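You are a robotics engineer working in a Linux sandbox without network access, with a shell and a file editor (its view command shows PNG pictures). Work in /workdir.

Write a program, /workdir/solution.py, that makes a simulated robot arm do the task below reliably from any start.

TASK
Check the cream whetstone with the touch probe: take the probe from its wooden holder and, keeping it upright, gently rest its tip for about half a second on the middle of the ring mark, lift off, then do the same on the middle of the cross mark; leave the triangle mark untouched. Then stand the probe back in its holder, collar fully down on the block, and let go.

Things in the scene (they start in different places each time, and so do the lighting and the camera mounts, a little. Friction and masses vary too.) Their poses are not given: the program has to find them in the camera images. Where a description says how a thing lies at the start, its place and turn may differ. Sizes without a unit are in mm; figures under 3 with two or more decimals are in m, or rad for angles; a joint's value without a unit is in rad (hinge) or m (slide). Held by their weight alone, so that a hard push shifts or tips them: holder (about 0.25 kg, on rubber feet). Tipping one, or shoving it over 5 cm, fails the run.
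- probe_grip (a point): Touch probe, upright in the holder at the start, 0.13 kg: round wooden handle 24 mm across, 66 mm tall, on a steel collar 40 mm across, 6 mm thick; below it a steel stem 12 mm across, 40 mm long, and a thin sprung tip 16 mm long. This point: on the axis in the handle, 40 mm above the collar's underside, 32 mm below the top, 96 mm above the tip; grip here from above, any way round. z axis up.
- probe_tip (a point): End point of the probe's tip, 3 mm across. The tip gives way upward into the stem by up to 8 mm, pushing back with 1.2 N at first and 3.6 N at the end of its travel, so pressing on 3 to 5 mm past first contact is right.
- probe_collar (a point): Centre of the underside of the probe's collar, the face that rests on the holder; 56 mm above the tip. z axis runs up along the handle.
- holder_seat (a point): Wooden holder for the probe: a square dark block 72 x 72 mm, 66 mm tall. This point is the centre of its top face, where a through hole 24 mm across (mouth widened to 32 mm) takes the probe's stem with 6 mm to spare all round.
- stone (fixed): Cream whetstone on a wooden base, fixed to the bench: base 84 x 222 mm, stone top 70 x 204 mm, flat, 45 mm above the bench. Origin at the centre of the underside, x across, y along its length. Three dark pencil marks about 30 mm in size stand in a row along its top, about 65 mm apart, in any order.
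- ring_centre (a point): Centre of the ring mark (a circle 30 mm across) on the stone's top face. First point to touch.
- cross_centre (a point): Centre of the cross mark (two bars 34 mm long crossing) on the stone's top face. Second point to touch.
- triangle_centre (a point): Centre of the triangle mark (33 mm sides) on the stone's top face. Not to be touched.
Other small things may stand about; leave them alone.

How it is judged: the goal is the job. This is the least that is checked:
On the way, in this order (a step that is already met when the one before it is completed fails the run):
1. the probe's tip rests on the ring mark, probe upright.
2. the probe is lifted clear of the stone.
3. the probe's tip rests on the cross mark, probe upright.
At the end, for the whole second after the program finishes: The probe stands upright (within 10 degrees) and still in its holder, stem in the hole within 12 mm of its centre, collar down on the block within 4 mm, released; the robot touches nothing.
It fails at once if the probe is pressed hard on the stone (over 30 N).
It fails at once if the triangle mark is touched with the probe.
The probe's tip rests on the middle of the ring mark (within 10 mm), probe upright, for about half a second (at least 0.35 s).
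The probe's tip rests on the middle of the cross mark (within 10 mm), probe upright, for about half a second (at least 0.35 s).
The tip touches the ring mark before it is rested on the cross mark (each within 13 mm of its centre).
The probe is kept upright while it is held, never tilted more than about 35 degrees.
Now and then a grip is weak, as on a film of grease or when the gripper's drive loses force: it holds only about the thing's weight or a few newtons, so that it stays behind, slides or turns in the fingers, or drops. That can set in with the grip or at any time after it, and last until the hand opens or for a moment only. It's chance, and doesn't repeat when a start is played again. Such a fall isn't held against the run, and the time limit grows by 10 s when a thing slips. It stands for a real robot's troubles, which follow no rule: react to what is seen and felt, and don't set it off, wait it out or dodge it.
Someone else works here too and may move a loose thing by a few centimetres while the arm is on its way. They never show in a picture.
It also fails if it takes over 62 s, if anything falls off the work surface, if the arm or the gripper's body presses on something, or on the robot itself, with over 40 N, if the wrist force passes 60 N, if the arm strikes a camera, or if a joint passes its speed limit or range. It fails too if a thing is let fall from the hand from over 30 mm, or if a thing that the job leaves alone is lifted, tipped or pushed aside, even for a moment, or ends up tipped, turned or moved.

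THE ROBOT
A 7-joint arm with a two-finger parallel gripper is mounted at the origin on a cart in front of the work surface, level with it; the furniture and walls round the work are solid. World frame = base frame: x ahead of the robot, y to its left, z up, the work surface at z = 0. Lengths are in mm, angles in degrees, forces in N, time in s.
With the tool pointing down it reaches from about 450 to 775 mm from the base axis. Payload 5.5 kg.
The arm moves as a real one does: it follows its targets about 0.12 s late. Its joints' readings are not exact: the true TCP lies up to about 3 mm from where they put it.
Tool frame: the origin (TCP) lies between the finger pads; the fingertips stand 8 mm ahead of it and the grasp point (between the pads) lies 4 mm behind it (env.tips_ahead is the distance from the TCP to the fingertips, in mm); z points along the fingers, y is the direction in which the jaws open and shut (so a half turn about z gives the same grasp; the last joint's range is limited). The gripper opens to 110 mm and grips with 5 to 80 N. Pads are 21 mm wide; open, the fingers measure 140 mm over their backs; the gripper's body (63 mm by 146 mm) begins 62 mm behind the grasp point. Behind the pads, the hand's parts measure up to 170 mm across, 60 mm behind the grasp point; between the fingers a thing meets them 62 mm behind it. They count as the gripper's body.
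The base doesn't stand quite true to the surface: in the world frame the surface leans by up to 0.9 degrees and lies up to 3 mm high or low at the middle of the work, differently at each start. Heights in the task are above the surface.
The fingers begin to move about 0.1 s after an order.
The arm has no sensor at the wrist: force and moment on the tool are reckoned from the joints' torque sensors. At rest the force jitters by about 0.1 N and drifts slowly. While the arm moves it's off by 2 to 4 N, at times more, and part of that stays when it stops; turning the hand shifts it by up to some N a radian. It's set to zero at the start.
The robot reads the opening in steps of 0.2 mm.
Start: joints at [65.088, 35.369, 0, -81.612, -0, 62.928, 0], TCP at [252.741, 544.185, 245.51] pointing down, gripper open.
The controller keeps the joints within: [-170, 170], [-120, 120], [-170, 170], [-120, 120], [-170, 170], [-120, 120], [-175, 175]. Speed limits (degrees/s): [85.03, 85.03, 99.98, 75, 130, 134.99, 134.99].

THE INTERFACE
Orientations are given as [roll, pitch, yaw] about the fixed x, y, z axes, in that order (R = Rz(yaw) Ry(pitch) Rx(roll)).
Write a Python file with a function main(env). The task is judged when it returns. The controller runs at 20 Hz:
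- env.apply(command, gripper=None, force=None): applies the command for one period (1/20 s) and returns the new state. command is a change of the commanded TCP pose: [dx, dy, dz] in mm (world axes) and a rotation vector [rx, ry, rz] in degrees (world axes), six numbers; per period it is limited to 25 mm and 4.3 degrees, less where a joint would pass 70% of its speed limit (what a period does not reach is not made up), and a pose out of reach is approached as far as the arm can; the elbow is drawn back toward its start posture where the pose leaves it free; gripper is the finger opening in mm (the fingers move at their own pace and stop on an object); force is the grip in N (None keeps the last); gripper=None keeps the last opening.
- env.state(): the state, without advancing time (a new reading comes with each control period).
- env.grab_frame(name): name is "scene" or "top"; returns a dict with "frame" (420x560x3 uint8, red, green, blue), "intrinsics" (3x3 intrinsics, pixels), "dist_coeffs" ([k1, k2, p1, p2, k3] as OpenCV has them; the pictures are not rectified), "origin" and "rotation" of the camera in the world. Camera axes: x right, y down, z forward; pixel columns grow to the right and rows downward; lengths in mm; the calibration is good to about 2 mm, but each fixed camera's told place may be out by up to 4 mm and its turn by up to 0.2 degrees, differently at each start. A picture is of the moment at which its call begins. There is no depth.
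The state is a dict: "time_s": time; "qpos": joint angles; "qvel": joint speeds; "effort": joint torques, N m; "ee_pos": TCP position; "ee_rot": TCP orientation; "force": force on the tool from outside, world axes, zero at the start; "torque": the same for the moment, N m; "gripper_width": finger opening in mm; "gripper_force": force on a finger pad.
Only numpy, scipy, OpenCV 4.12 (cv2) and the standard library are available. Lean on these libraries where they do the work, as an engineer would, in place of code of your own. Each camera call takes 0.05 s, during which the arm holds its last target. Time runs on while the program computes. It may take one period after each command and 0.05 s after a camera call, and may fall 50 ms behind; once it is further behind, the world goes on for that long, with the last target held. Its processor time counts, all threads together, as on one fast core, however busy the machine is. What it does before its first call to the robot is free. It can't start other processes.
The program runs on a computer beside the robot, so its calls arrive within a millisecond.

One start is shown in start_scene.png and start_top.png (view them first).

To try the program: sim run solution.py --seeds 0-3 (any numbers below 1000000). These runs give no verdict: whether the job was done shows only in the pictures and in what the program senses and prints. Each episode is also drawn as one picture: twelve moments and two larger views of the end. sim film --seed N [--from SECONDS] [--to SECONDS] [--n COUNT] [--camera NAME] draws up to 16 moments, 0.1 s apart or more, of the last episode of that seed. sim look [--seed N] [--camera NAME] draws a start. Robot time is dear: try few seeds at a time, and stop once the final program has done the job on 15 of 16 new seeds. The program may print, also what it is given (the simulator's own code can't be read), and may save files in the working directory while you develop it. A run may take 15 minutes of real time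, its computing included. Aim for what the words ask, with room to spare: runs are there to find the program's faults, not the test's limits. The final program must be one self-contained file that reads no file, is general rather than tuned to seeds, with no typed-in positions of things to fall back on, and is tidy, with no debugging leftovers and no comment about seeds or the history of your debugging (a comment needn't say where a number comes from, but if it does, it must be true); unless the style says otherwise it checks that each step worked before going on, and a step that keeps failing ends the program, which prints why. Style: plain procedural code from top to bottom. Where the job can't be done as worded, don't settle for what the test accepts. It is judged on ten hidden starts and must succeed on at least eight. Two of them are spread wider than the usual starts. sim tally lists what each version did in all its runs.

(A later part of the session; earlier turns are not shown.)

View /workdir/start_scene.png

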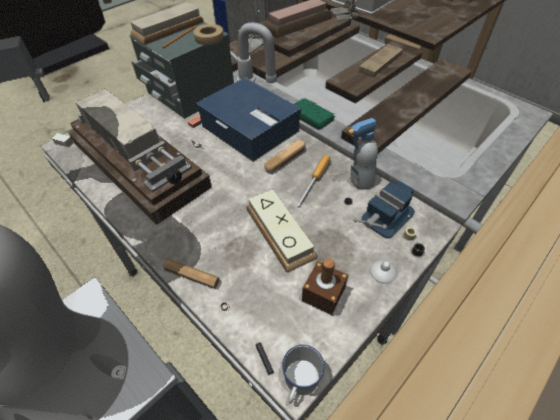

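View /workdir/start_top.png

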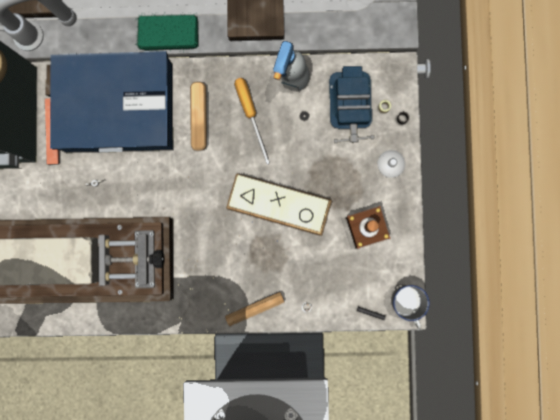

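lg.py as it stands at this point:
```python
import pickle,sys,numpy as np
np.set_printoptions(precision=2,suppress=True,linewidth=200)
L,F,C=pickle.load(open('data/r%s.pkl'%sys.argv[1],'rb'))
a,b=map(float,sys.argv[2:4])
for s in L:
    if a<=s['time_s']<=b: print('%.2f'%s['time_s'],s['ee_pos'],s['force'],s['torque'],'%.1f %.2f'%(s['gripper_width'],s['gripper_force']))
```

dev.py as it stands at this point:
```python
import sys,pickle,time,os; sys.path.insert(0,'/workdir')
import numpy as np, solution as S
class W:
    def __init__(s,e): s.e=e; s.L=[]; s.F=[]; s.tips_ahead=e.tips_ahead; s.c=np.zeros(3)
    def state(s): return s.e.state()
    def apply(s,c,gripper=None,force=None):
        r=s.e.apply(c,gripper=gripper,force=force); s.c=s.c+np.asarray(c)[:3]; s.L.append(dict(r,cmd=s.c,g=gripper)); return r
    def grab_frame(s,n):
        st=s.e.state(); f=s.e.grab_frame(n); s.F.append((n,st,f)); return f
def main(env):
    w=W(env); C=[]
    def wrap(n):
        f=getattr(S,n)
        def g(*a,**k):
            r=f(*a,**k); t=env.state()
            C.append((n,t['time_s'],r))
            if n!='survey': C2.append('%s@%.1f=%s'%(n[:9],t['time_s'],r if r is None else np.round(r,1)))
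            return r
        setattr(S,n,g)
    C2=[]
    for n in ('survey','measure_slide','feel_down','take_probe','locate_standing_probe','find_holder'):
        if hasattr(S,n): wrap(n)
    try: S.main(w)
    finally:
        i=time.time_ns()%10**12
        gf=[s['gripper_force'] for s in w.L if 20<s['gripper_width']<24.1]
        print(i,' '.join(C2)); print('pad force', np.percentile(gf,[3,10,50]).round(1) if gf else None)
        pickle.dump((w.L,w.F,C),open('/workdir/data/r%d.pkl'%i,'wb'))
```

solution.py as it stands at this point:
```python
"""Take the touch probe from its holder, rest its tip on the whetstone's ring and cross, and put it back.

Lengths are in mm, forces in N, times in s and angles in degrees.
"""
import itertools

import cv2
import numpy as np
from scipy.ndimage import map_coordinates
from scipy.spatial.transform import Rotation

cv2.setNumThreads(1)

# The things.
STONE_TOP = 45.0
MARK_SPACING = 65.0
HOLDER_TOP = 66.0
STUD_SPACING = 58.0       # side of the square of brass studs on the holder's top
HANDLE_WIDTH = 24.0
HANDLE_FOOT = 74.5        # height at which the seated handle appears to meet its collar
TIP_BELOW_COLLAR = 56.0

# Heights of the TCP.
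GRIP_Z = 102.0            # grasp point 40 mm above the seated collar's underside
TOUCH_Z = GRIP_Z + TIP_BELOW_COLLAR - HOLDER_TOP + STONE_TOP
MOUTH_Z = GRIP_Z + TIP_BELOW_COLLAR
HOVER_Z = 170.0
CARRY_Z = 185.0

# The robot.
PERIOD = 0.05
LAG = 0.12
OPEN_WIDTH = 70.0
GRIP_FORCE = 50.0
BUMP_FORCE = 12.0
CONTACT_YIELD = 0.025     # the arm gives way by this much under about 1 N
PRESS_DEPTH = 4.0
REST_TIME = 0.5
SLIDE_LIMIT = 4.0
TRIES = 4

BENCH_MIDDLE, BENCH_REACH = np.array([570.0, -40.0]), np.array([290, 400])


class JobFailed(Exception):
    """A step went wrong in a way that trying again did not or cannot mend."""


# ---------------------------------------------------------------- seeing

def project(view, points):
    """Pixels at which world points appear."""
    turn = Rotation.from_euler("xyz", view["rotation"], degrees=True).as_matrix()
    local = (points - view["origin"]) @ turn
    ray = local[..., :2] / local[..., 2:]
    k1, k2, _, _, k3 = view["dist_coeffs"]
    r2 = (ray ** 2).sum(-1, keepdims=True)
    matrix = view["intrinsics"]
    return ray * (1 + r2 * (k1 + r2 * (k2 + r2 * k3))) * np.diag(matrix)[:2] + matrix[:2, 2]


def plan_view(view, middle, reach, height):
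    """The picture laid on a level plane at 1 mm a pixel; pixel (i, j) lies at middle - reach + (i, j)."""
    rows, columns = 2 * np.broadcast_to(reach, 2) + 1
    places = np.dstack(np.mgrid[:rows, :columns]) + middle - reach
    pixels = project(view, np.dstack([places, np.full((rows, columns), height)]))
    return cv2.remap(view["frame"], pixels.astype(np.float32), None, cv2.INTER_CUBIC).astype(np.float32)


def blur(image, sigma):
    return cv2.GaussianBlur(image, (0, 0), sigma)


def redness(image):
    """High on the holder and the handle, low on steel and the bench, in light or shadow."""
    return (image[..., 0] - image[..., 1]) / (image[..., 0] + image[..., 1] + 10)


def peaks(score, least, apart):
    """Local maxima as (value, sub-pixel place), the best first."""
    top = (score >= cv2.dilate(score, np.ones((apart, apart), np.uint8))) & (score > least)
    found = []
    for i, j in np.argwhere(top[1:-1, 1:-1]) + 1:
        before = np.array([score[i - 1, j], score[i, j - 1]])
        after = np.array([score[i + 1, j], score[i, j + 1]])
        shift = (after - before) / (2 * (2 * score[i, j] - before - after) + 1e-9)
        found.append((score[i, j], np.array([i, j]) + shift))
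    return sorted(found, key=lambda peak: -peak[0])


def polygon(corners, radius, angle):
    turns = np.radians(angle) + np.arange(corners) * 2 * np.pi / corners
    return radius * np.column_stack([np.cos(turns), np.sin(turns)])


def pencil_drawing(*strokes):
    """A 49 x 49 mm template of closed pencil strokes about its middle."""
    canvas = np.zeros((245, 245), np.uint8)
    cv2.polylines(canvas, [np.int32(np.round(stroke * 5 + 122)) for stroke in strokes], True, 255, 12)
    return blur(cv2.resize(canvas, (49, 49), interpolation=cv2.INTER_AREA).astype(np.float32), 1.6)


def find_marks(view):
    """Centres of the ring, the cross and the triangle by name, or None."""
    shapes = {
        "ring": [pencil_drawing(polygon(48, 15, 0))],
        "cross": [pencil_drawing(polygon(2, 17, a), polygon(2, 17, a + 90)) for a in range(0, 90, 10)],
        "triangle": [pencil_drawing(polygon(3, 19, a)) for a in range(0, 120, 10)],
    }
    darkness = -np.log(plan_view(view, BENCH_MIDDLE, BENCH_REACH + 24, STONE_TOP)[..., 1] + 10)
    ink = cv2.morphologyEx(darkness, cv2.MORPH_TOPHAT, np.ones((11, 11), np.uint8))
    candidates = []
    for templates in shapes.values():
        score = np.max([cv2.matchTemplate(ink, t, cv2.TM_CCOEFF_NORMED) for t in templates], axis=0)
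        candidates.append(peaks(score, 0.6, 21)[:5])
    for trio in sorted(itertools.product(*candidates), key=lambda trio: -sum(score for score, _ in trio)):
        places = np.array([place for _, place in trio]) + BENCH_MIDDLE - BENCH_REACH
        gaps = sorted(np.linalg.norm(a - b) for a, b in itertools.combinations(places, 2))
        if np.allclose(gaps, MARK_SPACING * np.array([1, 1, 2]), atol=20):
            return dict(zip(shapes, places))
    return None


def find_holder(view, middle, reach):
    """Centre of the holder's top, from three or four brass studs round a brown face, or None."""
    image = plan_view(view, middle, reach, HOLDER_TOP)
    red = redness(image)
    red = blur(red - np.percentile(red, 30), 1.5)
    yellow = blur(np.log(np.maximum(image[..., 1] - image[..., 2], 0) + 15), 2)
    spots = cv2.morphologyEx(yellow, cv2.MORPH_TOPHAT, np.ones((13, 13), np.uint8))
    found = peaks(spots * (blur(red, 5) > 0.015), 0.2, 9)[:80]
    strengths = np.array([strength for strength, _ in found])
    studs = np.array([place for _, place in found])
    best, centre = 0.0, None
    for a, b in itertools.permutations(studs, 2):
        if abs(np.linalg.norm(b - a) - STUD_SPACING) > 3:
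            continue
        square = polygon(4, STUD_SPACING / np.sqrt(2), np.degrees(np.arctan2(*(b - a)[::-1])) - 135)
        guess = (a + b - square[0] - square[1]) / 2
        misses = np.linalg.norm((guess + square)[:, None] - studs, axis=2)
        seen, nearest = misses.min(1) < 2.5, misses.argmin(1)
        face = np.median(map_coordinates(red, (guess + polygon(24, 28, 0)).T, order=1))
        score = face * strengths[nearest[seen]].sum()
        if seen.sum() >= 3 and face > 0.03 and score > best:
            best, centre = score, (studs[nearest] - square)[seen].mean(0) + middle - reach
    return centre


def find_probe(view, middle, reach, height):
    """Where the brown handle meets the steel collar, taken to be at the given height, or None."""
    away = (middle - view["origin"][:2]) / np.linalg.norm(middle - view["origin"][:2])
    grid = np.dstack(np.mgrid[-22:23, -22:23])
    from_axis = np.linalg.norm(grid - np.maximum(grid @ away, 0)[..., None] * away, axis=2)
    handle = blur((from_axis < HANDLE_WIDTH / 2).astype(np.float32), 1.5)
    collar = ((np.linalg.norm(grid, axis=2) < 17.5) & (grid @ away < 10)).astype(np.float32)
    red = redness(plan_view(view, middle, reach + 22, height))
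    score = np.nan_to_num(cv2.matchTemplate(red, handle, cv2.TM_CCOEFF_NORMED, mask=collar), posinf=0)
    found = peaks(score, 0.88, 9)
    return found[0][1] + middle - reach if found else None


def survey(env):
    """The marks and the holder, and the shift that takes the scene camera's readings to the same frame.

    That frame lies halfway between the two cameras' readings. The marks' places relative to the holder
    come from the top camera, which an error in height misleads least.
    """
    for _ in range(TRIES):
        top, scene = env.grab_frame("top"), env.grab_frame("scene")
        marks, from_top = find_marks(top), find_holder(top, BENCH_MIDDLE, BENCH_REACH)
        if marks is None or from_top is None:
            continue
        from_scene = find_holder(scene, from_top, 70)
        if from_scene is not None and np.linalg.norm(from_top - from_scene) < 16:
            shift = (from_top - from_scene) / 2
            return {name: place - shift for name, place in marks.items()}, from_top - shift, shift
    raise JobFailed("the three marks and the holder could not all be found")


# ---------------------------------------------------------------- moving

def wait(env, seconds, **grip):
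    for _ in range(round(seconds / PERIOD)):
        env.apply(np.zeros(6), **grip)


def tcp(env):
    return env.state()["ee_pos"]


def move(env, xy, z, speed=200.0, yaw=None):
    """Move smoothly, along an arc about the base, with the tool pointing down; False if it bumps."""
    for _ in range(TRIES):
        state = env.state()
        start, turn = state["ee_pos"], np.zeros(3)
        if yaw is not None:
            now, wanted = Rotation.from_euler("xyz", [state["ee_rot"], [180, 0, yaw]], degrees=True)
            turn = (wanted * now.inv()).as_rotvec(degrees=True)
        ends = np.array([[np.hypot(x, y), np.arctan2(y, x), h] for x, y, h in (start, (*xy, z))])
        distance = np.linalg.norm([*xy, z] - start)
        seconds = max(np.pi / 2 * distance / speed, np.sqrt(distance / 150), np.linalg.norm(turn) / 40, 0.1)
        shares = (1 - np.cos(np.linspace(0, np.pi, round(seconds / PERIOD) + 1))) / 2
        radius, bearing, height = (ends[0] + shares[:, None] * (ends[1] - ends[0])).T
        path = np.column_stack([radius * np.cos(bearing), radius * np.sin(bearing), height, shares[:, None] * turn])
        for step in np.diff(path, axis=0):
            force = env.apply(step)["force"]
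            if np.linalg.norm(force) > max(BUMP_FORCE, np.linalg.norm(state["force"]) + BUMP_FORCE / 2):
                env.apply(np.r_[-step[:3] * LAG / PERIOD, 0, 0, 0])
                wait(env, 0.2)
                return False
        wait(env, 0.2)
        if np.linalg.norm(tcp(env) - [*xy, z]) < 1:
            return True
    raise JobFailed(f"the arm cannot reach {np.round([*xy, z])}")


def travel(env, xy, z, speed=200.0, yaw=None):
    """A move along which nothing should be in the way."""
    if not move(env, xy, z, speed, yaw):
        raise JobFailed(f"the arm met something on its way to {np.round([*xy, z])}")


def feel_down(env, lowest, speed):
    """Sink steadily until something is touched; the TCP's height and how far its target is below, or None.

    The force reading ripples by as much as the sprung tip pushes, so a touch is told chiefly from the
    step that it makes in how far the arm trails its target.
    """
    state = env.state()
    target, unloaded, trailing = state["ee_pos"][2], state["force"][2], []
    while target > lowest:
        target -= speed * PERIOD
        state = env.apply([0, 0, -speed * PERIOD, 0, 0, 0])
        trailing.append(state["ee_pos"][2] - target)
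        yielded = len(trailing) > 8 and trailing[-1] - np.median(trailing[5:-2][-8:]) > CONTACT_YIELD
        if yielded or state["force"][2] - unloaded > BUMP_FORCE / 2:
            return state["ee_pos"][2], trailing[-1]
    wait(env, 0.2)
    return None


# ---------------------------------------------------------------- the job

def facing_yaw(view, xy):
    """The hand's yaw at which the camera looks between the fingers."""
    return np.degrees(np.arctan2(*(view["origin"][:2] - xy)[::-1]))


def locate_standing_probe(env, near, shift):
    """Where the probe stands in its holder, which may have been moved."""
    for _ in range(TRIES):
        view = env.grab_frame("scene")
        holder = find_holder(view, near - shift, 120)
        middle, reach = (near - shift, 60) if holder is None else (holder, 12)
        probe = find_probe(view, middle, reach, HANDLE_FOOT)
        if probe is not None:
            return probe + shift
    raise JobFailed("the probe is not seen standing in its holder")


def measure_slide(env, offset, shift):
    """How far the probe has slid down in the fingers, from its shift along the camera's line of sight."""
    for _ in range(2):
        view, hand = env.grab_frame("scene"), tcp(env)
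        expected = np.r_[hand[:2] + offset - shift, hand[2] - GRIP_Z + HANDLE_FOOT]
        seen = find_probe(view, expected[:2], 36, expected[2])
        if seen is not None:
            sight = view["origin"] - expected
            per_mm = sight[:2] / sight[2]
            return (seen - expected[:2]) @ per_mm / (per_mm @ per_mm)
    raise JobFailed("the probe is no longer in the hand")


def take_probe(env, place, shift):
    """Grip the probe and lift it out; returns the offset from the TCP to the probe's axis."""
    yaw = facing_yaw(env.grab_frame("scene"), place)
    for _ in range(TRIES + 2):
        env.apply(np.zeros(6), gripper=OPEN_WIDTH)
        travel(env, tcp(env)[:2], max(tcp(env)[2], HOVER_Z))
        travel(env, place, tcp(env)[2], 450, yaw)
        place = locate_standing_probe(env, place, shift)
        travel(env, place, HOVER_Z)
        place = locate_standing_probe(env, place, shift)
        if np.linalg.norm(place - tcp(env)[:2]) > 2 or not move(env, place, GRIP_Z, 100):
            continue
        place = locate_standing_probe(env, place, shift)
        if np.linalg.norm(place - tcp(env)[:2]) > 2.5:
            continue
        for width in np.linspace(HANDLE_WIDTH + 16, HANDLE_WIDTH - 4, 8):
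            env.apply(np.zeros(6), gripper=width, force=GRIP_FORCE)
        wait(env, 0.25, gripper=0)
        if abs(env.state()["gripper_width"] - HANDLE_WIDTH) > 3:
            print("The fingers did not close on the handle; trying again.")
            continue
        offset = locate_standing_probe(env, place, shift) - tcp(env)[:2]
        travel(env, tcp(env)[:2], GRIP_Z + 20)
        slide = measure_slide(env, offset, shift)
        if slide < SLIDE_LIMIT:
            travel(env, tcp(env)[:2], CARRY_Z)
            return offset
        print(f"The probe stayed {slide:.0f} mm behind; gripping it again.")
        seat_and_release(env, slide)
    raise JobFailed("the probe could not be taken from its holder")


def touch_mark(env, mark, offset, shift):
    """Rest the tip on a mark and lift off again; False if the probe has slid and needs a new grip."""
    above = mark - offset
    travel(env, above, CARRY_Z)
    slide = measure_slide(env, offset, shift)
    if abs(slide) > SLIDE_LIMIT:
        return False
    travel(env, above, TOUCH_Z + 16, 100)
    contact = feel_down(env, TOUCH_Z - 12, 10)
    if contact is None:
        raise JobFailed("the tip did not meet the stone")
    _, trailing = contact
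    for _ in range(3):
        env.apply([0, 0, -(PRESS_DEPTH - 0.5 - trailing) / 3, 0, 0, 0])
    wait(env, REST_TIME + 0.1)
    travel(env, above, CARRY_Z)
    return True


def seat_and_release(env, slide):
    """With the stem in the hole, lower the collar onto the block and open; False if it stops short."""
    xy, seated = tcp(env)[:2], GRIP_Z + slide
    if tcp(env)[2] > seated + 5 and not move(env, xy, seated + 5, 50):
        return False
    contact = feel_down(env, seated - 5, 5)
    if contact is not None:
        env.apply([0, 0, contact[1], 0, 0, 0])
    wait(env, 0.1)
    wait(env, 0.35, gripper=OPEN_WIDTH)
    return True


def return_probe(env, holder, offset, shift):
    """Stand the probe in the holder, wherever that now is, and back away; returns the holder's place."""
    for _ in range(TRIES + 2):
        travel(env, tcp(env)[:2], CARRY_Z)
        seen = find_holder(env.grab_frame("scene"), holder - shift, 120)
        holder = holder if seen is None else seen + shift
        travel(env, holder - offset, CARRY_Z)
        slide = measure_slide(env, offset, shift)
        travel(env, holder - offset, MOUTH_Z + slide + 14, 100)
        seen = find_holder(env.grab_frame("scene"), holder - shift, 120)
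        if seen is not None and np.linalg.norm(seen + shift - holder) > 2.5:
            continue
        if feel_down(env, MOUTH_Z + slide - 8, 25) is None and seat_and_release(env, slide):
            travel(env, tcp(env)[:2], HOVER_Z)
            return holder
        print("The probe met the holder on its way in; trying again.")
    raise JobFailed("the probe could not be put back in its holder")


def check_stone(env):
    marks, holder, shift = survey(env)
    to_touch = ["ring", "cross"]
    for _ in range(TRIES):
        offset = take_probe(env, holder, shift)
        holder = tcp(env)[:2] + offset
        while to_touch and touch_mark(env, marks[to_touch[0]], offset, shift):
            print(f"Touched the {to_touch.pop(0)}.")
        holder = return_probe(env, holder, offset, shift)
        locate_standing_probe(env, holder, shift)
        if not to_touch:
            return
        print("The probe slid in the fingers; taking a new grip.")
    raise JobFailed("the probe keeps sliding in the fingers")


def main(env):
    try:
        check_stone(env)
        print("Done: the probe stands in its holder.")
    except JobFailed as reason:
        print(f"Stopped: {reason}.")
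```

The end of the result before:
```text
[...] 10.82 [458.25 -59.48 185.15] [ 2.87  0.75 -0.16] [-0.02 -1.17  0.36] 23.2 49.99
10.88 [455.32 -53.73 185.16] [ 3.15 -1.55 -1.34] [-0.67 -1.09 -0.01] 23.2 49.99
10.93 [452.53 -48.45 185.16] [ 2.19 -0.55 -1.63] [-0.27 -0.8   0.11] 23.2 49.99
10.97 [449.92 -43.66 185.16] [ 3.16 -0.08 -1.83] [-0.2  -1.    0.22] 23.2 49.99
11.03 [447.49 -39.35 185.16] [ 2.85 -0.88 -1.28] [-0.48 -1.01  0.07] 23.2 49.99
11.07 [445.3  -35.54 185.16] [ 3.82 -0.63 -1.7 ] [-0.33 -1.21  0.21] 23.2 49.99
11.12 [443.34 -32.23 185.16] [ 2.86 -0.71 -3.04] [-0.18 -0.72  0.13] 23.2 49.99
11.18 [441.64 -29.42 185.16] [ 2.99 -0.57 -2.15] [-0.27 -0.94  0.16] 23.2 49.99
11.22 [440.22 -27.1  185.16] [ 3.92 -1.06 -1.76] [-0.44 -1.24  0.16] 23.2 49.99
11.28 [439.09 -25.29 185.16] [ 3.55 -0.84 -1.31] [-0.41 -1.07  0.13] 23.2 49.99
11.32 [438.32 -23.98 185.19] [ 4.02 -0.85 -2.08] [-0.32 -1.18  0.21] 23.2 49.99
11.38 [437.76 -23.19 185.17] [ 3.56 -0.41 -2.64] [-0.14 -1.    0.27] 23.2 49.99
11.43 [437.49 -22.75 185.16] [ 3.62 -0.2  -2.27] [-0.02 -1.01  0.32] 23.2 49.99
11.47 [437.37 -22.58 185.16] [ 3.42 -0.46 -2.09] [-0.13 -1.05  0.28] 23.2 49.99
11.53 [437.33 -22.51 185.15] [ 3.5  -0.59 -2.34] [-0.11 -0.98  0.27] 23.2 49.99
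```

```bash
cd /workdir; python3 - <<'E'
import pickle,glob,numpy as np
for f in sorted(glob.glob('data/r*.pkl')):
    L,F,C=pickle.load(open(f,'rb'))
    s=max(L,key=lambda s:np.linalg.norm(s['force'])); print(f,s['time_s'],s['force'].round(1),s['ee_pos'].round(1))
s=open('solution.py').read()
s=s.replace('''def measure_slide(env, offset, shift):
    """How far the probe has slid down in the fingers, from its shift along the camera's line of sight."""''','''def measure_slide(env, offset, shift):
    """How far the probe has slid down in the fingers, and the offset from the TCP to its axis.

    A shift along the camera's line of sight is taken for a slide, one across it for a change of offset.
    """''')
s=s.replace('''            return (seen - expected[:2]) @ per_mm / (per_mm @ per_mm)
''','''            slide = (seen - expected[:2]) @ per_mm / (per_mm @ per_mm)
            return slide, offset + seen - expected[:2] - slide * per_mm
''')
s=s.replace("        slide = measure_slide(env, offset, shift)\n        if slide <","        slide, _ = measure_slide(env, offset, shift)\n        if slide <")
s=s.replace('''    above = mark - offset
    travel(env, above, CARRY_Z)
    slide = measure_slide(env, offset, shift)
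    if abs(slide) > SLIDE_LIMIT:
        return False
    travel(env, above, TOUCH_Z + 16, 100)
    contact = feel_down(env, TOUCH_Z - 12, 10)
''','''    travel(env, mark - offset, CARRY_Z, 250, facing_yaw(env, mark))
    slide, offset = measure_slide(env, offset, shift)
    if abs(slide) > SLIDE_LIMIT:
        return False
    above = mark - offset
    travel(env, above, TOUCH_Z + slide + 13, 100)
    contact = feel_down(env, TOUCH_Z - 14, 10)
''')
s=s.replace('''        travel(env, holder - offset, CARRY_Z)
        slide = measure_slide(env, offset, shift)
        travel(env, holder - offset, MOUTH_Z''','''        travel(env, holder - offset, CARRY_Z, 250, facing_yaw(env, holder))
        slide, offset = measure_slide(env, offset, shift)
        travel(env, holder - offset, MOUTH_Z''')
s=s.replace("def facing_yaw(view, xy)","def facing_yaw(env, xy)").replace('''np.arctan2(*(view["origin"][:2] - xy)''','''np.arctan2(*(env.grab_frame("scene")["origin"][:2] - xy)''').replace('facing_yaw(env.grab_frame("scene"), place)','facing_yaw(env, place)')
s=s.replace("SLIDE_LIMIT = 4.0","SLIDE_LIMIT = 7.0")
open('solution.py','w').write(s)
d=open('dev.py').read()
d=d.replace("np.round(r,1)","np.round(np.hstack([r] if np.isscalar(r) else r),1).tolist()").replace(",'find_holder'):","):")
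open('dev.py','w').write(d)
E
sim run dev.py --seeds 8-15 | grep -v -e drawn
```

```text
data/r254697259715.pkl 8.375 [ 3.8 -2.4 -4.1] [ 504.5 -321.9  135.6]
data/r265254879537.pkl 27.3 [-3.2 -2.5 10.6] [ 549.3 -292.9  101.5]
data/r266588290050.pkl 26.1667 [-0.7  4.5 11.1] [ 569.4 -213.8  101.9]
data/r276144505776.pkl 17.6667 [-3.3  1.2 20.4] [ 424.5 -177.6  101.8]
data/r278970306407.pkl 26.375 [-2.5  0.5 22.4] [ 400.  -182.9  101.7]
data/r288356601680.pkl 25.9083 [-1.  -1.2 10.1] [ 616.6 -124.3  101.6]
seed 8: ran (30.27 s, 0.27 s of it while the program computed)
  peaks (forces smoothed over 0.04 s; joint_speed as a share of its limit): {'wrist_N': 12.16, 'joint_speed': 0.51}
  printed:
    Touched the ring.
    Touched the cross.
    Done: the probe stands in its holder.
    364660608587 locate_st@4.5=[503.6, -317.2] locate_st@5.4=[503.5, -317.3] locate_st@6.7=[503.6, -317.2] locate_st@7.4=[503.8, -316.6] measure_s@8.0=[0.1, 0.2, 0.8] take_prob@8.9=[0.2, 0.8] measure_s@11.2=[0.9, -0.1, 1.0] feel_down@13.6=[135.5, 1.0] measure_s@16.1=[0.8, -0.4, 1.2] feel_down@18.5=[135.4, 1.0] measure_s@23.2=[0.2, 0.1, 0.9] feel_down@24.8=None feel_down@27.6=[101.8, 0.7] locate_st@29.0=[501.7, -317.9]
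    pad force [50. 50. 50.]
seed 9: ran (28.01 s, 0.26 s of it while the program computed)
  peaks (forces smoothed over 0.04 s; joint_speed as a share of its limit): {'wrist_N': 11.21, 'joint_speed': 0.53}
  printed:
    Touched the ring.
    Touched the cross.
    Done: the probe stands in its holder.
    361417306847 locate_st@3.8=[465.5, -224.8] locate_st@4.8=[465.5, -224.8] locate_st@6.1=[465.3, -225.0] locate_st@6.8=[464.4, -222.9] measure_s@7.4=[-0.0, -0.9, 1.6] take_prob@8.2=[-1.1, 1.9] measure_s@9.8=[-0.5, -0.8, 1.6] feel_down@12.2=[134.1, 1.0] measure_s@14.7=[-0.7, -0.5, 1.4] feel_down@17.1=[133.9, 1.0] measure_s@20.9=[0.1, -0.9, 1.5] feel_down@22.6=None feel_down@25.3=[101.6, 0.6] locate_st@26.7=[463.1, -225.0]
    pad force [49.9 49.9 49.9]
seed 10: ran (28.22 s, 0.32 s of it while the program computed)
  peaks (forces smoothed over 0.04 s; joint_speed as a share of its limit): {'wrist_N': 12.27, 'joint_speed': 0.54}
  printed:
    Touched the ring.
    Touched the cross.
    Done: the probe stands in its holder.
    358233744120 locate_st@4.1=[422.6, -210.0] locate_st@5.0=[422.5, -210.1] locate_st@6.3=[422.4, -210.1] locate_st@7.0=[420.7, -208.1] measure_s@7.6=[-0.1, -1.9, 2.1] take_prob@8.5=[-1.9, 2.1] measure_s@10.3=[-0.7, -1.5, 1.7] feel_down@12.5=[135.9, 1.0] measure_s@15.0=[-1.5, -1.3, 1.6] feel_down@17.1=[136.6, 1.0] measure_s@21.2=[-0.2, -1.8, 2.0] feel_down@22.9=None feel_down@25.5=[101.8, 0.6] locate_st@26.9=[421.4, -210.8]
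    pad force [50. 50. 50.]
seed 11: ran (27.81 s, 0.31 s of it while the program computed)
  peaks (forces smoothed over 0.04 s; joint_speed as a share of its limit): {'wrist_N': 17.23, 'joint_speed': 0.53}
  printed:
    Touched the ring.
    Touched the cross.
    Done: the probe stands in its holder.
    359370281753 locate_st@3.6=[457.3, -148.0] locate_st@4.5=[457.4, -148.0] locate_st@5.8=[457.3, -148.0] locate_st@6.5=[454.7, -143.8] measure_s@7.1=[0.3, -2.4, 3.8] take_prob@8.0=[-2.7, 4.2] measure_s@9.8=[3.1, -2.7, 4.2] feel_down@12.3=[136.2, 1.0] measure_s@15.1=[2.1, -2.3, 3.8] feel_down@17.5=[136.1, 1.0] measure_s@20.6=[0.7, -2.5, 3.9] feel_down@22.3=None feel_down@25.1=[101.8, 0.6] locate_st@26.5=[456.4, -149.3]
    pad force [49.9 49.9 49.9]
seed 12: ran (29.36 s, 0.26 s of it while the program computed)
  peaks (forces smoothed over 0.04 s; joint_speed as a share of its limit): {'wrist_N': 6.74, 'joint_speed': 0.5}
  printed:
    Touched the ring.
    Touched the cross.
    Done: the probe stands in its holder.
    387028313766 locate_st@4.0=[585.9, -231.0] locate_st@4.9=[586.0, -231.0] locate_st@6.2=[586.0, -231.1] locate_st@6.9=[585.5, -229.6] measure_s@7.5=[0.3, -0.9, 1.9] take_prob@8.4=[-0.6, 1.5] measure_s@10.0=[2.1, -1.2, 1.9] feel_down@12.7=[133.2, 1.0] measure_s@15.5=[-0.5, -0.9, 1.6] feel_down@18.0=[132.7, 1.0] measure_s@22.2=[0.7, -0.7, 1.6] feel_down@23.9=None feel_down@26.7=[101.9, 0.5] locate_st@28.1=[584.2, -232.3]
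    pad force [49.9 49.9 49.9]
seed 13: ran (27.87 s, 0.22 s of it while the program computed)
  peaks (forces smoothed over 0.04 s; joint_speed as a share of its limit): {'wrist_N': 10.25, 'joint_speed': 0.52}
  printed:
    Touched the ring.
    Touched the cross.
    Done: the probe stands in its holder.
    389487580085 locate_st@3.9=[490.5, -262.0] locate_st@4.9=[490.1, -262.0] locate_st@6.2=[490.0, -262.0] locate_st@6.9=[489.2, -260.2] measure_s@7.5=[-0.3, -0.8, 1.6] take_prob@8.3=[-0.9, 1.8] measure_s@10.1=[0.0, -0.9, 1.8] feel_down@12.3=[136.6, 1.0] measure_s@14.8=[0.1, -0.7, 1.7] feel_down@16.9=[137.2, 1.0] measure_s@21.0=[-0.8, -0.9, 1.7] feel_down@22.6=None feel_down@25.2=[101.8, 0.6] locate_st@26.6=[489.6, -262.7]
    pad force [50. 50. 50.]
seed 14: ran (29.74 s, 0.29 s of it while the program computed)
  peaks (forces smoothed over 0.04 s; joint_speed as a share of its limit): {'wrist_N': 9.32, 'joint_speed': 0.51}
  printed:
    Touched the ring.
    Touched the cross.
    Done: the probe stands in its holder.
    388980328982 locate_st@4.1=[524.4, -285.5] locate_st@5.0=[524.5, -285.2] locate_st@6.3=[523.9, -285.5] locate_st@7.0=[522.5, -281.4] measure_s@7.6=[-0.1, -2.0, 3.9] take_prob@8.5=[-2.0, 3.8] measure_s@10.6=[0.0, -2.1, 3.9] feel_down@13.2=[133.1, 1.0] measure_s@15.7=[-0.5, -2.3, 4.0] feel_down@18.2=[133.1, 1.0] measure_s@22.6=[-0.5, -2.0, 3.8] feel_down@24.3=None feel_down@27.0=[101.3, 0.6] locate_st@28.4=[523.3, -286.4]
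    pad force [49. 49. 49.]
seed 15: ran (32.72 s, 0.27 s of it while the program computed)
  peaks (forces smoothed over 0.04 s; joint_speed as a share of its limit): {'wrist_N': 8.97, 'joint_speed': 0.51}
  printed:
    The probe stayed 20 mm behind; gripping it again.
    Touched the ring.
    Touched the cross.
    Done: the probe stands in its holder.
    405699275170 locate_st@4.0=[569.7, -262.4] locate_st@5.0=[569.3, -262.5] locate_st@6.3=[569.2, -262.8] locate_st@7.0=[568.8, -260.6] measure_s@7.6=[20.0, -0.9, 2.4] feel_down@8.8=None locate_st@10.4=[568.2, -260.7] locate_st@10.8=[568.1, -260.7] locate_st@12.1=[568.0, -260.7] locate_st@12.8=[567.9, -258.2] measure_s@13.4=[0.1, -0.1, 2.3] take_prob@14.2=[-0.2, 2.5] measure_s@15.8=[6.4, -0.0, 2.3] feel_down@17.9=[143.5, 1.0] measure_s@20.4=[6.1, -0.4, 2.7] feel_down@22.5=[142.7, 1.0] measure_s@25.6=[6.4, -0.2, 2.5] feel_down@27.2=None feel_down@30.0=[107.5, 0.6] locate_st@31.4=[567.7, -263.0]
    pad force [ 4.1 10.9 50. ]
8 run
```

```bash
cd /workdir; python3 lg.py 405699275170 6.5 16 | awk 'NR%1==0' | sed 's/\[[^]]*\] \([0-9.]* [0-9.]*\)$/\1/' | head -190
```

```text
6.52 [ 569.36 -262.51  101.95] [-0.1  -0.23  2.17] 38.5 0.00
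6.57 [ 569.36 -262.51  101.95] [-0.12 -0.11  2.11] 33.9 0.00
6.62 [ 569.36 -262.52  101.95] [ 0.08 -0.01  2.14] 30.5 0.00
6.67 [ 569.4  -262.58  101.98] [ 0.68 -1.72  3.29] 27.3 0.74
6.72 [ 569.43 -262.62  102.01] [-0.   -0.72  1.73] 24.4 0.38
6.77 [ 569.38 -262.55  101.97] [ 0.43 -0.3   2.4 ] 23.2 49.99
6.82 [ 569.39 -262.54  101.97] [ 0.25 -0.23  2.33] 23.2 49.99
6.87 [ 569.39 -262.55  101.97] [ 0.26 -0.27  2.4 ] 23.2 49.99
6.92 [ 569.39 -262.54  101.97] [ 0.02 -0.01  1.05] 23.2 37.44
7.02 [ 569.35 -262.53  101.97] [ 0.44 -0.2   1.42] 24.0 4.40
7.07 [ 569.32 -262.52  102.35] [ 0.97 -0.58  0.77] 24.0 4.16
7.12 [ 569.28 -262.5   103.66] [ 1.03 -1.03 -0.35] 24.0 4.13
7.17 [ 569.26 -262.51  106.21] [ 1.2  -2.82 -0.09] 24.0 4.13
7.22 [ 569.29 -262.51  109.73] [ 0.21 -2.25  0.2 ] 24.0 4.13
7.27 [ 569.34 -262.54  113.65] [ 1.21 -1.84  0.5 ] 24.0 4.13
7.32 [ 569.4  -262.56  117.21] [-0.97 -1.39  1.21] 24.0 4.13
7.37 [ 569.46 -262.58  119.75] [-0.58 -0.83  1.84] 24.0 4.13
7.42 [ 569.47 -262.58  121.11] [-0.32 -1.17  0.97] 24.0 4.13
7.47 [ 569.43 -262.56  121.67] [-0.18 -1.18  1.  ] 24.0 4.13
7.52 [ 569.4  -262.55  121.87] [-0.38 -1.16  0.65] 24.0 4.13
7.62 [ 569.38 -262.53  121.98] [-0.06 -1.02  0.82] 24.0 4.13
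7.67 [ 569.41 -262.56  121.91] [-0.15 -1.14  1.69] 24.0 4.13
7.72 [ 569.41 -262.56  121.77] [-0.25 -1.25  1.57] 24.0 4.13
7.77 [ 569.39 -262.56  121.54] [-0.26 -1.12  1.35] 24.0 4.13
7.82 [ 569.39 -262.56  121.31] [-0.07 -1.17  1.63] 24.0 4.13
7.87 [ 569.39 -262.56  121.06] [ 0.06 -1.88  1.75] 24.0 4.13
7.92 [ 569.39 -262.57  120.82] [ 0.33 -1.38  2.02] 24.0 4.13
7.97 [ 569.4  -262.55  120.57] [-0.34 -1.19  1.48] 24.0 4.13
8.02 [ 569.39 -262.56  120.32] [-0.37 -1.13  1.3 ] 24.0 4.13
8.07 [ 569.39 -262.56  120.06] [-0.22 -1.15  1.72] 24.0 4.13
8.12 [ 569.39 -262.56  119.82] [ 0.13 -1.18  1.71] 24.0 4.13
8.17 [ 569.39 -262.57  119.57] [ 0.13 -1.39  2.01] 24.0 4.13
8.22 [ 569.39 -262.56  119.31] [ 0.08 -1.11  2.34] 24.0 4.13
8.27 [ 569.39 -262.57  119.07] [ 0.12 -1.    2.64] 24.0 4.13
8.32 [ 569.39 -262.56  118.82] [ 0.44 -1.15  2.34] 24.0 4.13
8.37 [ 569.39 -262.56  118.57] [ 0.48 -1.1   2.45] 24.0 4.13
8.42 [ 569.39 -262.56  118.32] [ 0.18 -1.58  2.32] 24.0 4.13
8.47 [ 569.38 -262.56  118.07] [ 0.62 -1.42  2.45] 24.0 4.13
8.52 [ 569.39 -262.56  117.82] [ 0.63 -1.52  2.36] 24.0 4.13
8.57 [ 569.39 -262.56  117.56] [ 0.44 -1.54  2.19] 24.0 4.13
8.62 [ 569.4  -262.55  117.32] [ 0.5  -1.23  2.35] 24.0 4.13
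8.67 [ 569.38 -262.56  117.15] [ 0.27 -1.38  2.35] 24.0 4.13
8.72 [ 569.39 -262.56  117.08] [ 0.48 -1.21  2.27] 24.0 4.13
8.77 [ 569.38 -262.56  117.05] [ 0.33 -1.51  2.37] 24.0 4.13
8.82 [ 569.39 -262.55  117.04] [ 0.33 -1.33  2.24] 24.0 4.13
8.87 [ 569.4  -262.56  117.04] [ 0.34 -1.21  2.39] 24.0 4.13
8.92 [ 569.39 -262.57  117.03] [ 0.5  -1.4   2.33] 24.0 4.13
8.97 [ 569.39 -262.56  117.04] [ 0.3  -1.4   2.49] 24.0 4.13
9.02 [ 569.36 -262.54  117.02] [ 0.06 -0.94  2.23] 32.9 0.00
9.07 [ 569.36 -262.53  117.01] [ 0.05 -0.9   2.13] 49.9 0.00
9.12 [ 569.37 -262.51  117.01] [ 0.23 -0.85  2.23] 62.9 0.00
9.17 [ 569.35 -262.51  117.  ] [ 0.16 -0.75  2.19] 67.5 0.00
9.22 [ 569.36 -262.51  117.  ] [ 0.03 -0.84  2.19] 69.2 0.00
9.27 [ 569.36 -262.52  117.01] [ 0.17 -0.73  2.23] 69.7 0.00
9.32 [ 569.34 -262.51  117.03] [ 0.08 -0.64  1.81] 69.9 0.00
9.37 [ 569.31 -262.49  117.36] [-0.08 -0.49  0.78] 69.9 0.00
9.42 [ 569.27 -262.46  118.61] [-0.03 -0.56  0.77] 69.9 0.00
9.47 [ 569.24 -262.45  121.18] [-0.49 -0.88 -0.07] 69.9 0.00
9.52 [ 569.24 -262.45  125.12] [ 0.64 -1.14  0.32] 69.9 0.00
9.57 [ 569.27 -262.46  130.26] [ 0.35 -0.31 -0.68] 69.9 0.00
9.62 [ 569.31 -262.49  136.29] [-0.29 -1.06 -0.62] 69.9 0.00
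9.67 [ 569.36 -262.51  142.8 ] [-1.07 -0.94 -1.33] 69.9 0.00
9.72 [ 569.4  -262.53  149.35] [-0.66 -2.12  1.14] 69.9 0.00
9.77 [ 569.44 -262.55  155.51] [-0.02 -1.12  1.38] 69.9 0.00
9.82 [ 569.47 -262.57  160.84] [-0.43 -0.99  1.52] 69.9 0.00
9.87 [ 569.49 -262.58  164.99] [-0.84 -0.38  1.51] 69.9 0.00
9.92 [ 569.51 -262.59  167.72] [ 0.69 -0.24  1.41] 69.9 0.00
9.97 [ 569.49 -262.59  169.1 ] [ 0.42 -0.98  1.93] 69.9 0.00
10.02 [ 569.45 -262.57  169.67] [ 0.64 -0.64  1.6 ] 69.9 0.00
10.07 [ 569.41 -262.54  169.87] [ 0.2  -0.38  1.88] 69.9 0.00
10.12 [ 569.38 -262.53  169.95] [ 0.37 -0.11  1.84] 69.9 0.00
10.17 [ 569.34 -262.55  169.98] [0.25 0.01 1.87] 69.9 0.00
10.22 [ 569.27 -262.62  169.99] [0.53 0.1  1.93] 69.9 0.00
10.27 [ 569.21 -262.69  169.99] [0.48 0.04 1.97] 69.9 0.00
10.32 [ 569.19 -262.72  170.  ] [ 0.57 -0.02  2.  ] 69.9 0.00
10.37 [ 569.19 -262.73  170.  ] [ 0.54 -0.2   1.87] 69.9 0.00
10.47 [ 569.18 -262.7   169.99] [ 0.85 -0.29  1.73] 69.9 0.00
10.52 [ 569.03 -262.33  170.  ] [ 0.23 -0.67  1.74] 69.9 0.00
10.57 [ 568.68 -261.68  169.98] [0.44 0.11 1.51] 69.9 0.00
10.62 [ 568.45 -261.13  169.99] [ 0.7  -0.53  1.38] 69.9 0.00
10.67 [ 568.34 -260.87  170.01] [ 0.78 -0.79  1.24] 69.9 0.00
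10.72 [ 568.27 -260.8   170.  ] [ 0.78 -0.9   1.03] 69.9 0.00
10.82 [ 568.24 -260.77  169.99] [ 0.56 -0.71  1.25] 69.9 0.00
10.87 [ 568.25 -260.74  169.84] [ 0.52 -0.89  1.44] 69.9 0.00
10.92 [ 568.29 -260.74  169.31] [ 0.18 -0.73  2.19] 69.9 0.00
10.97 [ 568.29 -260.75  168.2 ] [-0.42 -0.65  2.62] 69.9 0.00
11.02 [ 568.3  -260.75  166.41] [-0.49 -1.07  2.72] 69.9 0.00
11.07 [ 568.3  -260.76  163.99] [-0.29 -1.1   2.26] 69.9 0.00
11.12 [ 568.29 -260.74  160.93] [ 0.7  -1.75  3.05] 69.9 0.00
11.17 [ 568.29 -260.74  157.34] [-0.08 -1.59  2.74] 69.9 0.00
11.22 [ 568.27 -260.74  153.25] [ 0.52 -2.02  2.48] 69.9 0.00
11.27 [ 568.26 -260.73  148.79] [-0.54 -1.96  2.55] 69.9 0.00
11.32 [ 568.24 -260.72  144.03] [ 0.92 -1.76  2.4 ] 69.9 0.00
11.37 [ 568.22 -260.71  139.11] [-0.07 -2.22  1.1 ] 69.9 0.00
11.42 [ 568.2  -260.71  134.11] [ 1.19 -1.2   0.64] 69.9 0.00
11.47 [ 568.17 -260.69  129.16] [ 1.02 -1.67  2.39] 69.9 0.00
11.52 [ 568.15 -260.68  124.35] [ 0.67 -1.17  2.25] 69.9 0.00
11.57 [ 568.12 -260.67  119.8 ] [ 0.07 -0.43  1.64] 69.9 0.00
11.62 [ 568.1  -260.65  115.62] [ 0.19 -0.84  2.1 ] 69.9 0.00
11.67 [ 568.08 -260.65  111.9 ] [ 0.38 -0.69  1.17] 69.9 0.00
11.72 [ 568.04 -260.64  108.7 ] [ 0.52 -1.75  0.39] 69.9 0.00
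11.77 [ 568.02 -260.63  106.12] [ 1.28 -1.43  0.84] 69.9 0.00
11.82 [ 568.01 -260.61  104.21] [ 1.59 -1.18  0.7 ] 69.9 0.00
11.87 [ 568.   -260.61  103.  ] [ 0.74 -1.6   1.21] 69.9 0.00
11.92 [ 568.02 -260.61  102.39] [ 0.83 -1.37  1.56] 69.9 0.00
11.97 [ 568.03 -260.63  102.14] [ 0.57 -1.27  1.86] 69.9 0.00
12.02 [ 568.05 -260.63  102.05] [ 0.47 -1.54  2.04] 69.9 0.00
12.12 [ 568.06 -260.66  102.  ] [ 0.34 -1.41  1.94] 69.9 0.00
12.17 [ 568.07 -260.66  102.  ] [ 0.26 -1.72  1.9 ] 69.9 0.00
12.22 [ 568.07 -260.65  102.  ] [ 0.17 -1.67  2.25] 61.0 0.00
12.27 [ 568.07 -260.65  101.99] [ 0.42 -1.71  2.23] 46.5 0.00
12.32 [ 568.08 -260.64  101.99] [ 0.3  -1.61  2.35] 38.5 0.00
12.37 [ 568.08 -260.65  102.  ] [ 0.28 -1.55  2.25] 33.9 0.00
12.42 [ 568.08 -260.65  102.  ] [ 0.28 -1.68  2.08] 30.5 0.00
12.47 [ 568.12 -260.69  102.02] [ 1.15 -3.22  3.38] 27.3 0.64
12.52 [ 568.15 -260.76  102.07] [ 0.79 -2.54  2.06] 24.4 0.30
12.57 [ 568.08 -260.68  102.  ] [ 0.91 -2.25  2.06] 23.2 49.97
12.62 [ 568.09 -260.68  102.01] [ 0.65 -2.21  2.23] 23.2 49.97
12.67 [ 568.09 -260.68  102.  ] [ 0.72 -2.27  2.16] 23.2 49.97
12.72 [ 568.09 -260.69  102.  ] [ 0.68 -2.46  2.11] 23.2 49.97
12.82 [ 568.06 -260.69  102.03] [ 0.96 -2.47  1.19] 23.2 49.97
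12.87 [ 568.   -260.64  102.36] [ 0.49 -1.89 -0.66] 23.2 49.97
12.92 [ 567.93 -260.58  103.64] [ 0.23 -1.41 -0.45] 23.2 49.97
12.97 [ 567.91 -260.57  106.17] [ 0.15 -1.69 -1.11] 23.2 49.97
13.02 [ 567.94 -260.59  109.69] [ 0.54 -0.96 -0.76] 23.2 49.97
13.07 [ 568.   -260.6   113.59] [ 0.89 -0.09  0.41] 23.2 49.97
13.12 [ 568.07 -260.64  117.15] [ 0.   -0.99  0.87] 23.2 49.97
13.17 [ 568.13 -260.67  119.69] [ 0.2  -0.63  1.1 ] 23.2 49.97
13.22 [ 568.14 -260.68  121.04] [ 0.93 -1.68  0.18] 23.2 49.97
13.27 [ 568.11 -260.67  121.6 ] [ 0.74 -1.96 -0.87] 23.2 49.97
13.32 [ 568.07 -260.64  121.81] [ 0.55 -2.19 -1.35] 23.2 49.97
13.42 [ 568.03 -260.63  121.94] [ 0.77 -1.67 -1.5 ] 23.2 49.97
13.47 [ 568.   -260.62  122.3 ] [ 0.42 -1.41 -2.56] 23.2 49.97
13.52 [ 567.93 -260.58  123.56] [ 0.68 -0.46 -2.84] 23.2 49.97
13.57 [ 567.91 -260.56  126.19] [-0.27 -0.98 -2.61] 23.2 49.97
13.62 [ 567.9  -260.56  130.25] [-0.89 -1.43 -2.34] 23.2 49.97
13.67 [ 567.93 -260.57  135.61] [-1.22 -1.06 -2.1 ] 23.2 49.97
13.72 [ 567.96 -260.59  141.98] [-0.11 -1.43 -3.1 ] 23.2 49.97
13.77 [ 568.01 -260.61  149.02] [ 0.15 -1.52 -1.8 ] 23.2 49.97
13.82 [ 568.06 -260.64  156.33] [ 1.22 -2.02 -0.41] 23.2 49.97
13.87 [ 568.11 -260.66  163.46] [-0.44 -1.34 -1.59] 23.2 49.97
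13.92 [ 568.14 -260.68  170.01] [-0.38 -0.07  0.42] 23.2 49.97
13.97 [ 568.16 -260.69  175.6 ] [ 0.12 -0.43 -0.81] 23.2 49.97
14.02 [ 568.18 -260.7   179.9 ] [ 0.88 -0.97  0.38] 23.2 49.97
14.07 [ 568.19 -260.7   182.7 ] [ 0.24 -0.35  0.08] 23.2 49.97
14.12 [ 568.17 -260.69  184.12] [-0.8  -0.62 -1.09] 23.2 49.97
14.17 [ 568.12 -260.67  184.69] [-0.87 -0.71 -2.08] 23.2 49.97
14.22 [ 568.08 -260.65  184.91] [-0.71 -1.16 -1.84] 23.2 49.97
14.32 [ 568.05 -260.59  185.01] [-0.69 -1.5  -2.06] 23.2 49.97
14.37 [ 568.07 -260.21  185.03] [-0.5  -1.84 -1.68] 23.2 49.97
14.42 [ 567.9  -259.15  185.03] [ 0.33 -1.9  -1.28] 23.2 49.97
14.47 [ 567.64 -256.77  184.99] [ 0.28 -3.17 -0.75] 23.2 49.97
14.52 [ 567.33 -252.97  185.01] [ 0.23 -2.51 -0.34] 23.2 49.97
14.57 [ 566.85 -247.72  185.02] [ 0.68 -2.27 -0.28] 23.2 49.97
14.62 [ 566.17 -241.09  185.02] [ 0.96 -2.5  -1.24] 23.2 49.97
14.67 [ 565.26 -233.18  185.02] [ 0.21 -2.47  1.04] 23.2 49.97
14.72 [ 564.08 -224.15  185.02] [ 0.01 -3.14 -0.69] 23.2 49.97
14.77 [ 562.59 -214.14  185.03] [ 1.87 -2.9  -1.75] 23.2 49.97
14.82 [ 560.78 -203.34  185.04] [ 1.53 -1.82  0.09] 23.2 49.97
14.87 [ 558.63 -191.92  185.04] [-0.81 -2.35 -0.99] 23.2 49.97
14.92 [ 556.13 -180.09  185.06] [-0.25 -2.26 -0.23] 23.2 49.97
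14.97 [ 553.3  -168.02  185.07] [ 0.89 -1.34 -0.55] 23.2 49.97
15.02 [ 550.14 -155.94  185.08] [ 0.35 -1.36  0.6 ] 23.2 49.97
15.07 [ 546.73 -144.    185.08] [ 0.96 -0.05 -0.77] 23.2 49.97
15.12 [ 543.1  -132.4   185.08] [ 0.03  0.15 -1.25] 23.2 49.97
15.17 [ 539.35 -121.28  185.09] [-0.59  0.36  0.01] 23.2 49.97
15.22 [ 535.55 -110.82  185.09] [-0.12 -0.31 -0.3 ] 23.2 37.44
15.27 [ 531.8  -101.13  185.1 ] [-0.5   0.55  0.43] 23.7 13.62
15.32 [528.19 -92.33 185.1 ] [ 1.03  0.62 -1.44] 23.2 50.16
15.37 [524.79 -84.5  185.09] [0.75 0.37 0.25] 23.2 49.96
15.42 [521.73 -77.74 185.09] [ 1.26 -0.12  0.14] 23.2 49.96
15.47 [519.08 -72.11 185.1 ] [-0.77  0.74  0.45] 23.2 49.96
15.52 [516.92 -67.64 185.09] [-1.14  0.5   0.01] 23.2 49.96
15.57 [515.3  -64.38 185.09] [-0.5   0.57 -1.08] 23.2 49.96
15.62 [514.28 -62.35 185.09] [-0.45 -0.74 -1.08] 23.2 49.96
15.67 [513.79 -61.34 185.11] [ 0.65 -0.5  -0.82] 23.2 49.96
15.72 [513.53 -60.91 185.08] [ 0.88 -0.93 -0.9 ] 23.2 49.96
15.77 [513.43 -60.75 185.08] [ 0.45 -1.14 -1.49] 23.2 49.96
15.87 [513.38 -60.66 185.05] [ 0.46 -1.13 -0.83] 23.2 49.96
15.92 [513.4  -60.66 184.71] [ 0.36 -1.59 -0.27] 23.2 49.96
15.97 [513.44 -60.65 183.52] [ 0.27 -0.73  1.93] 23.2 49.96
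```

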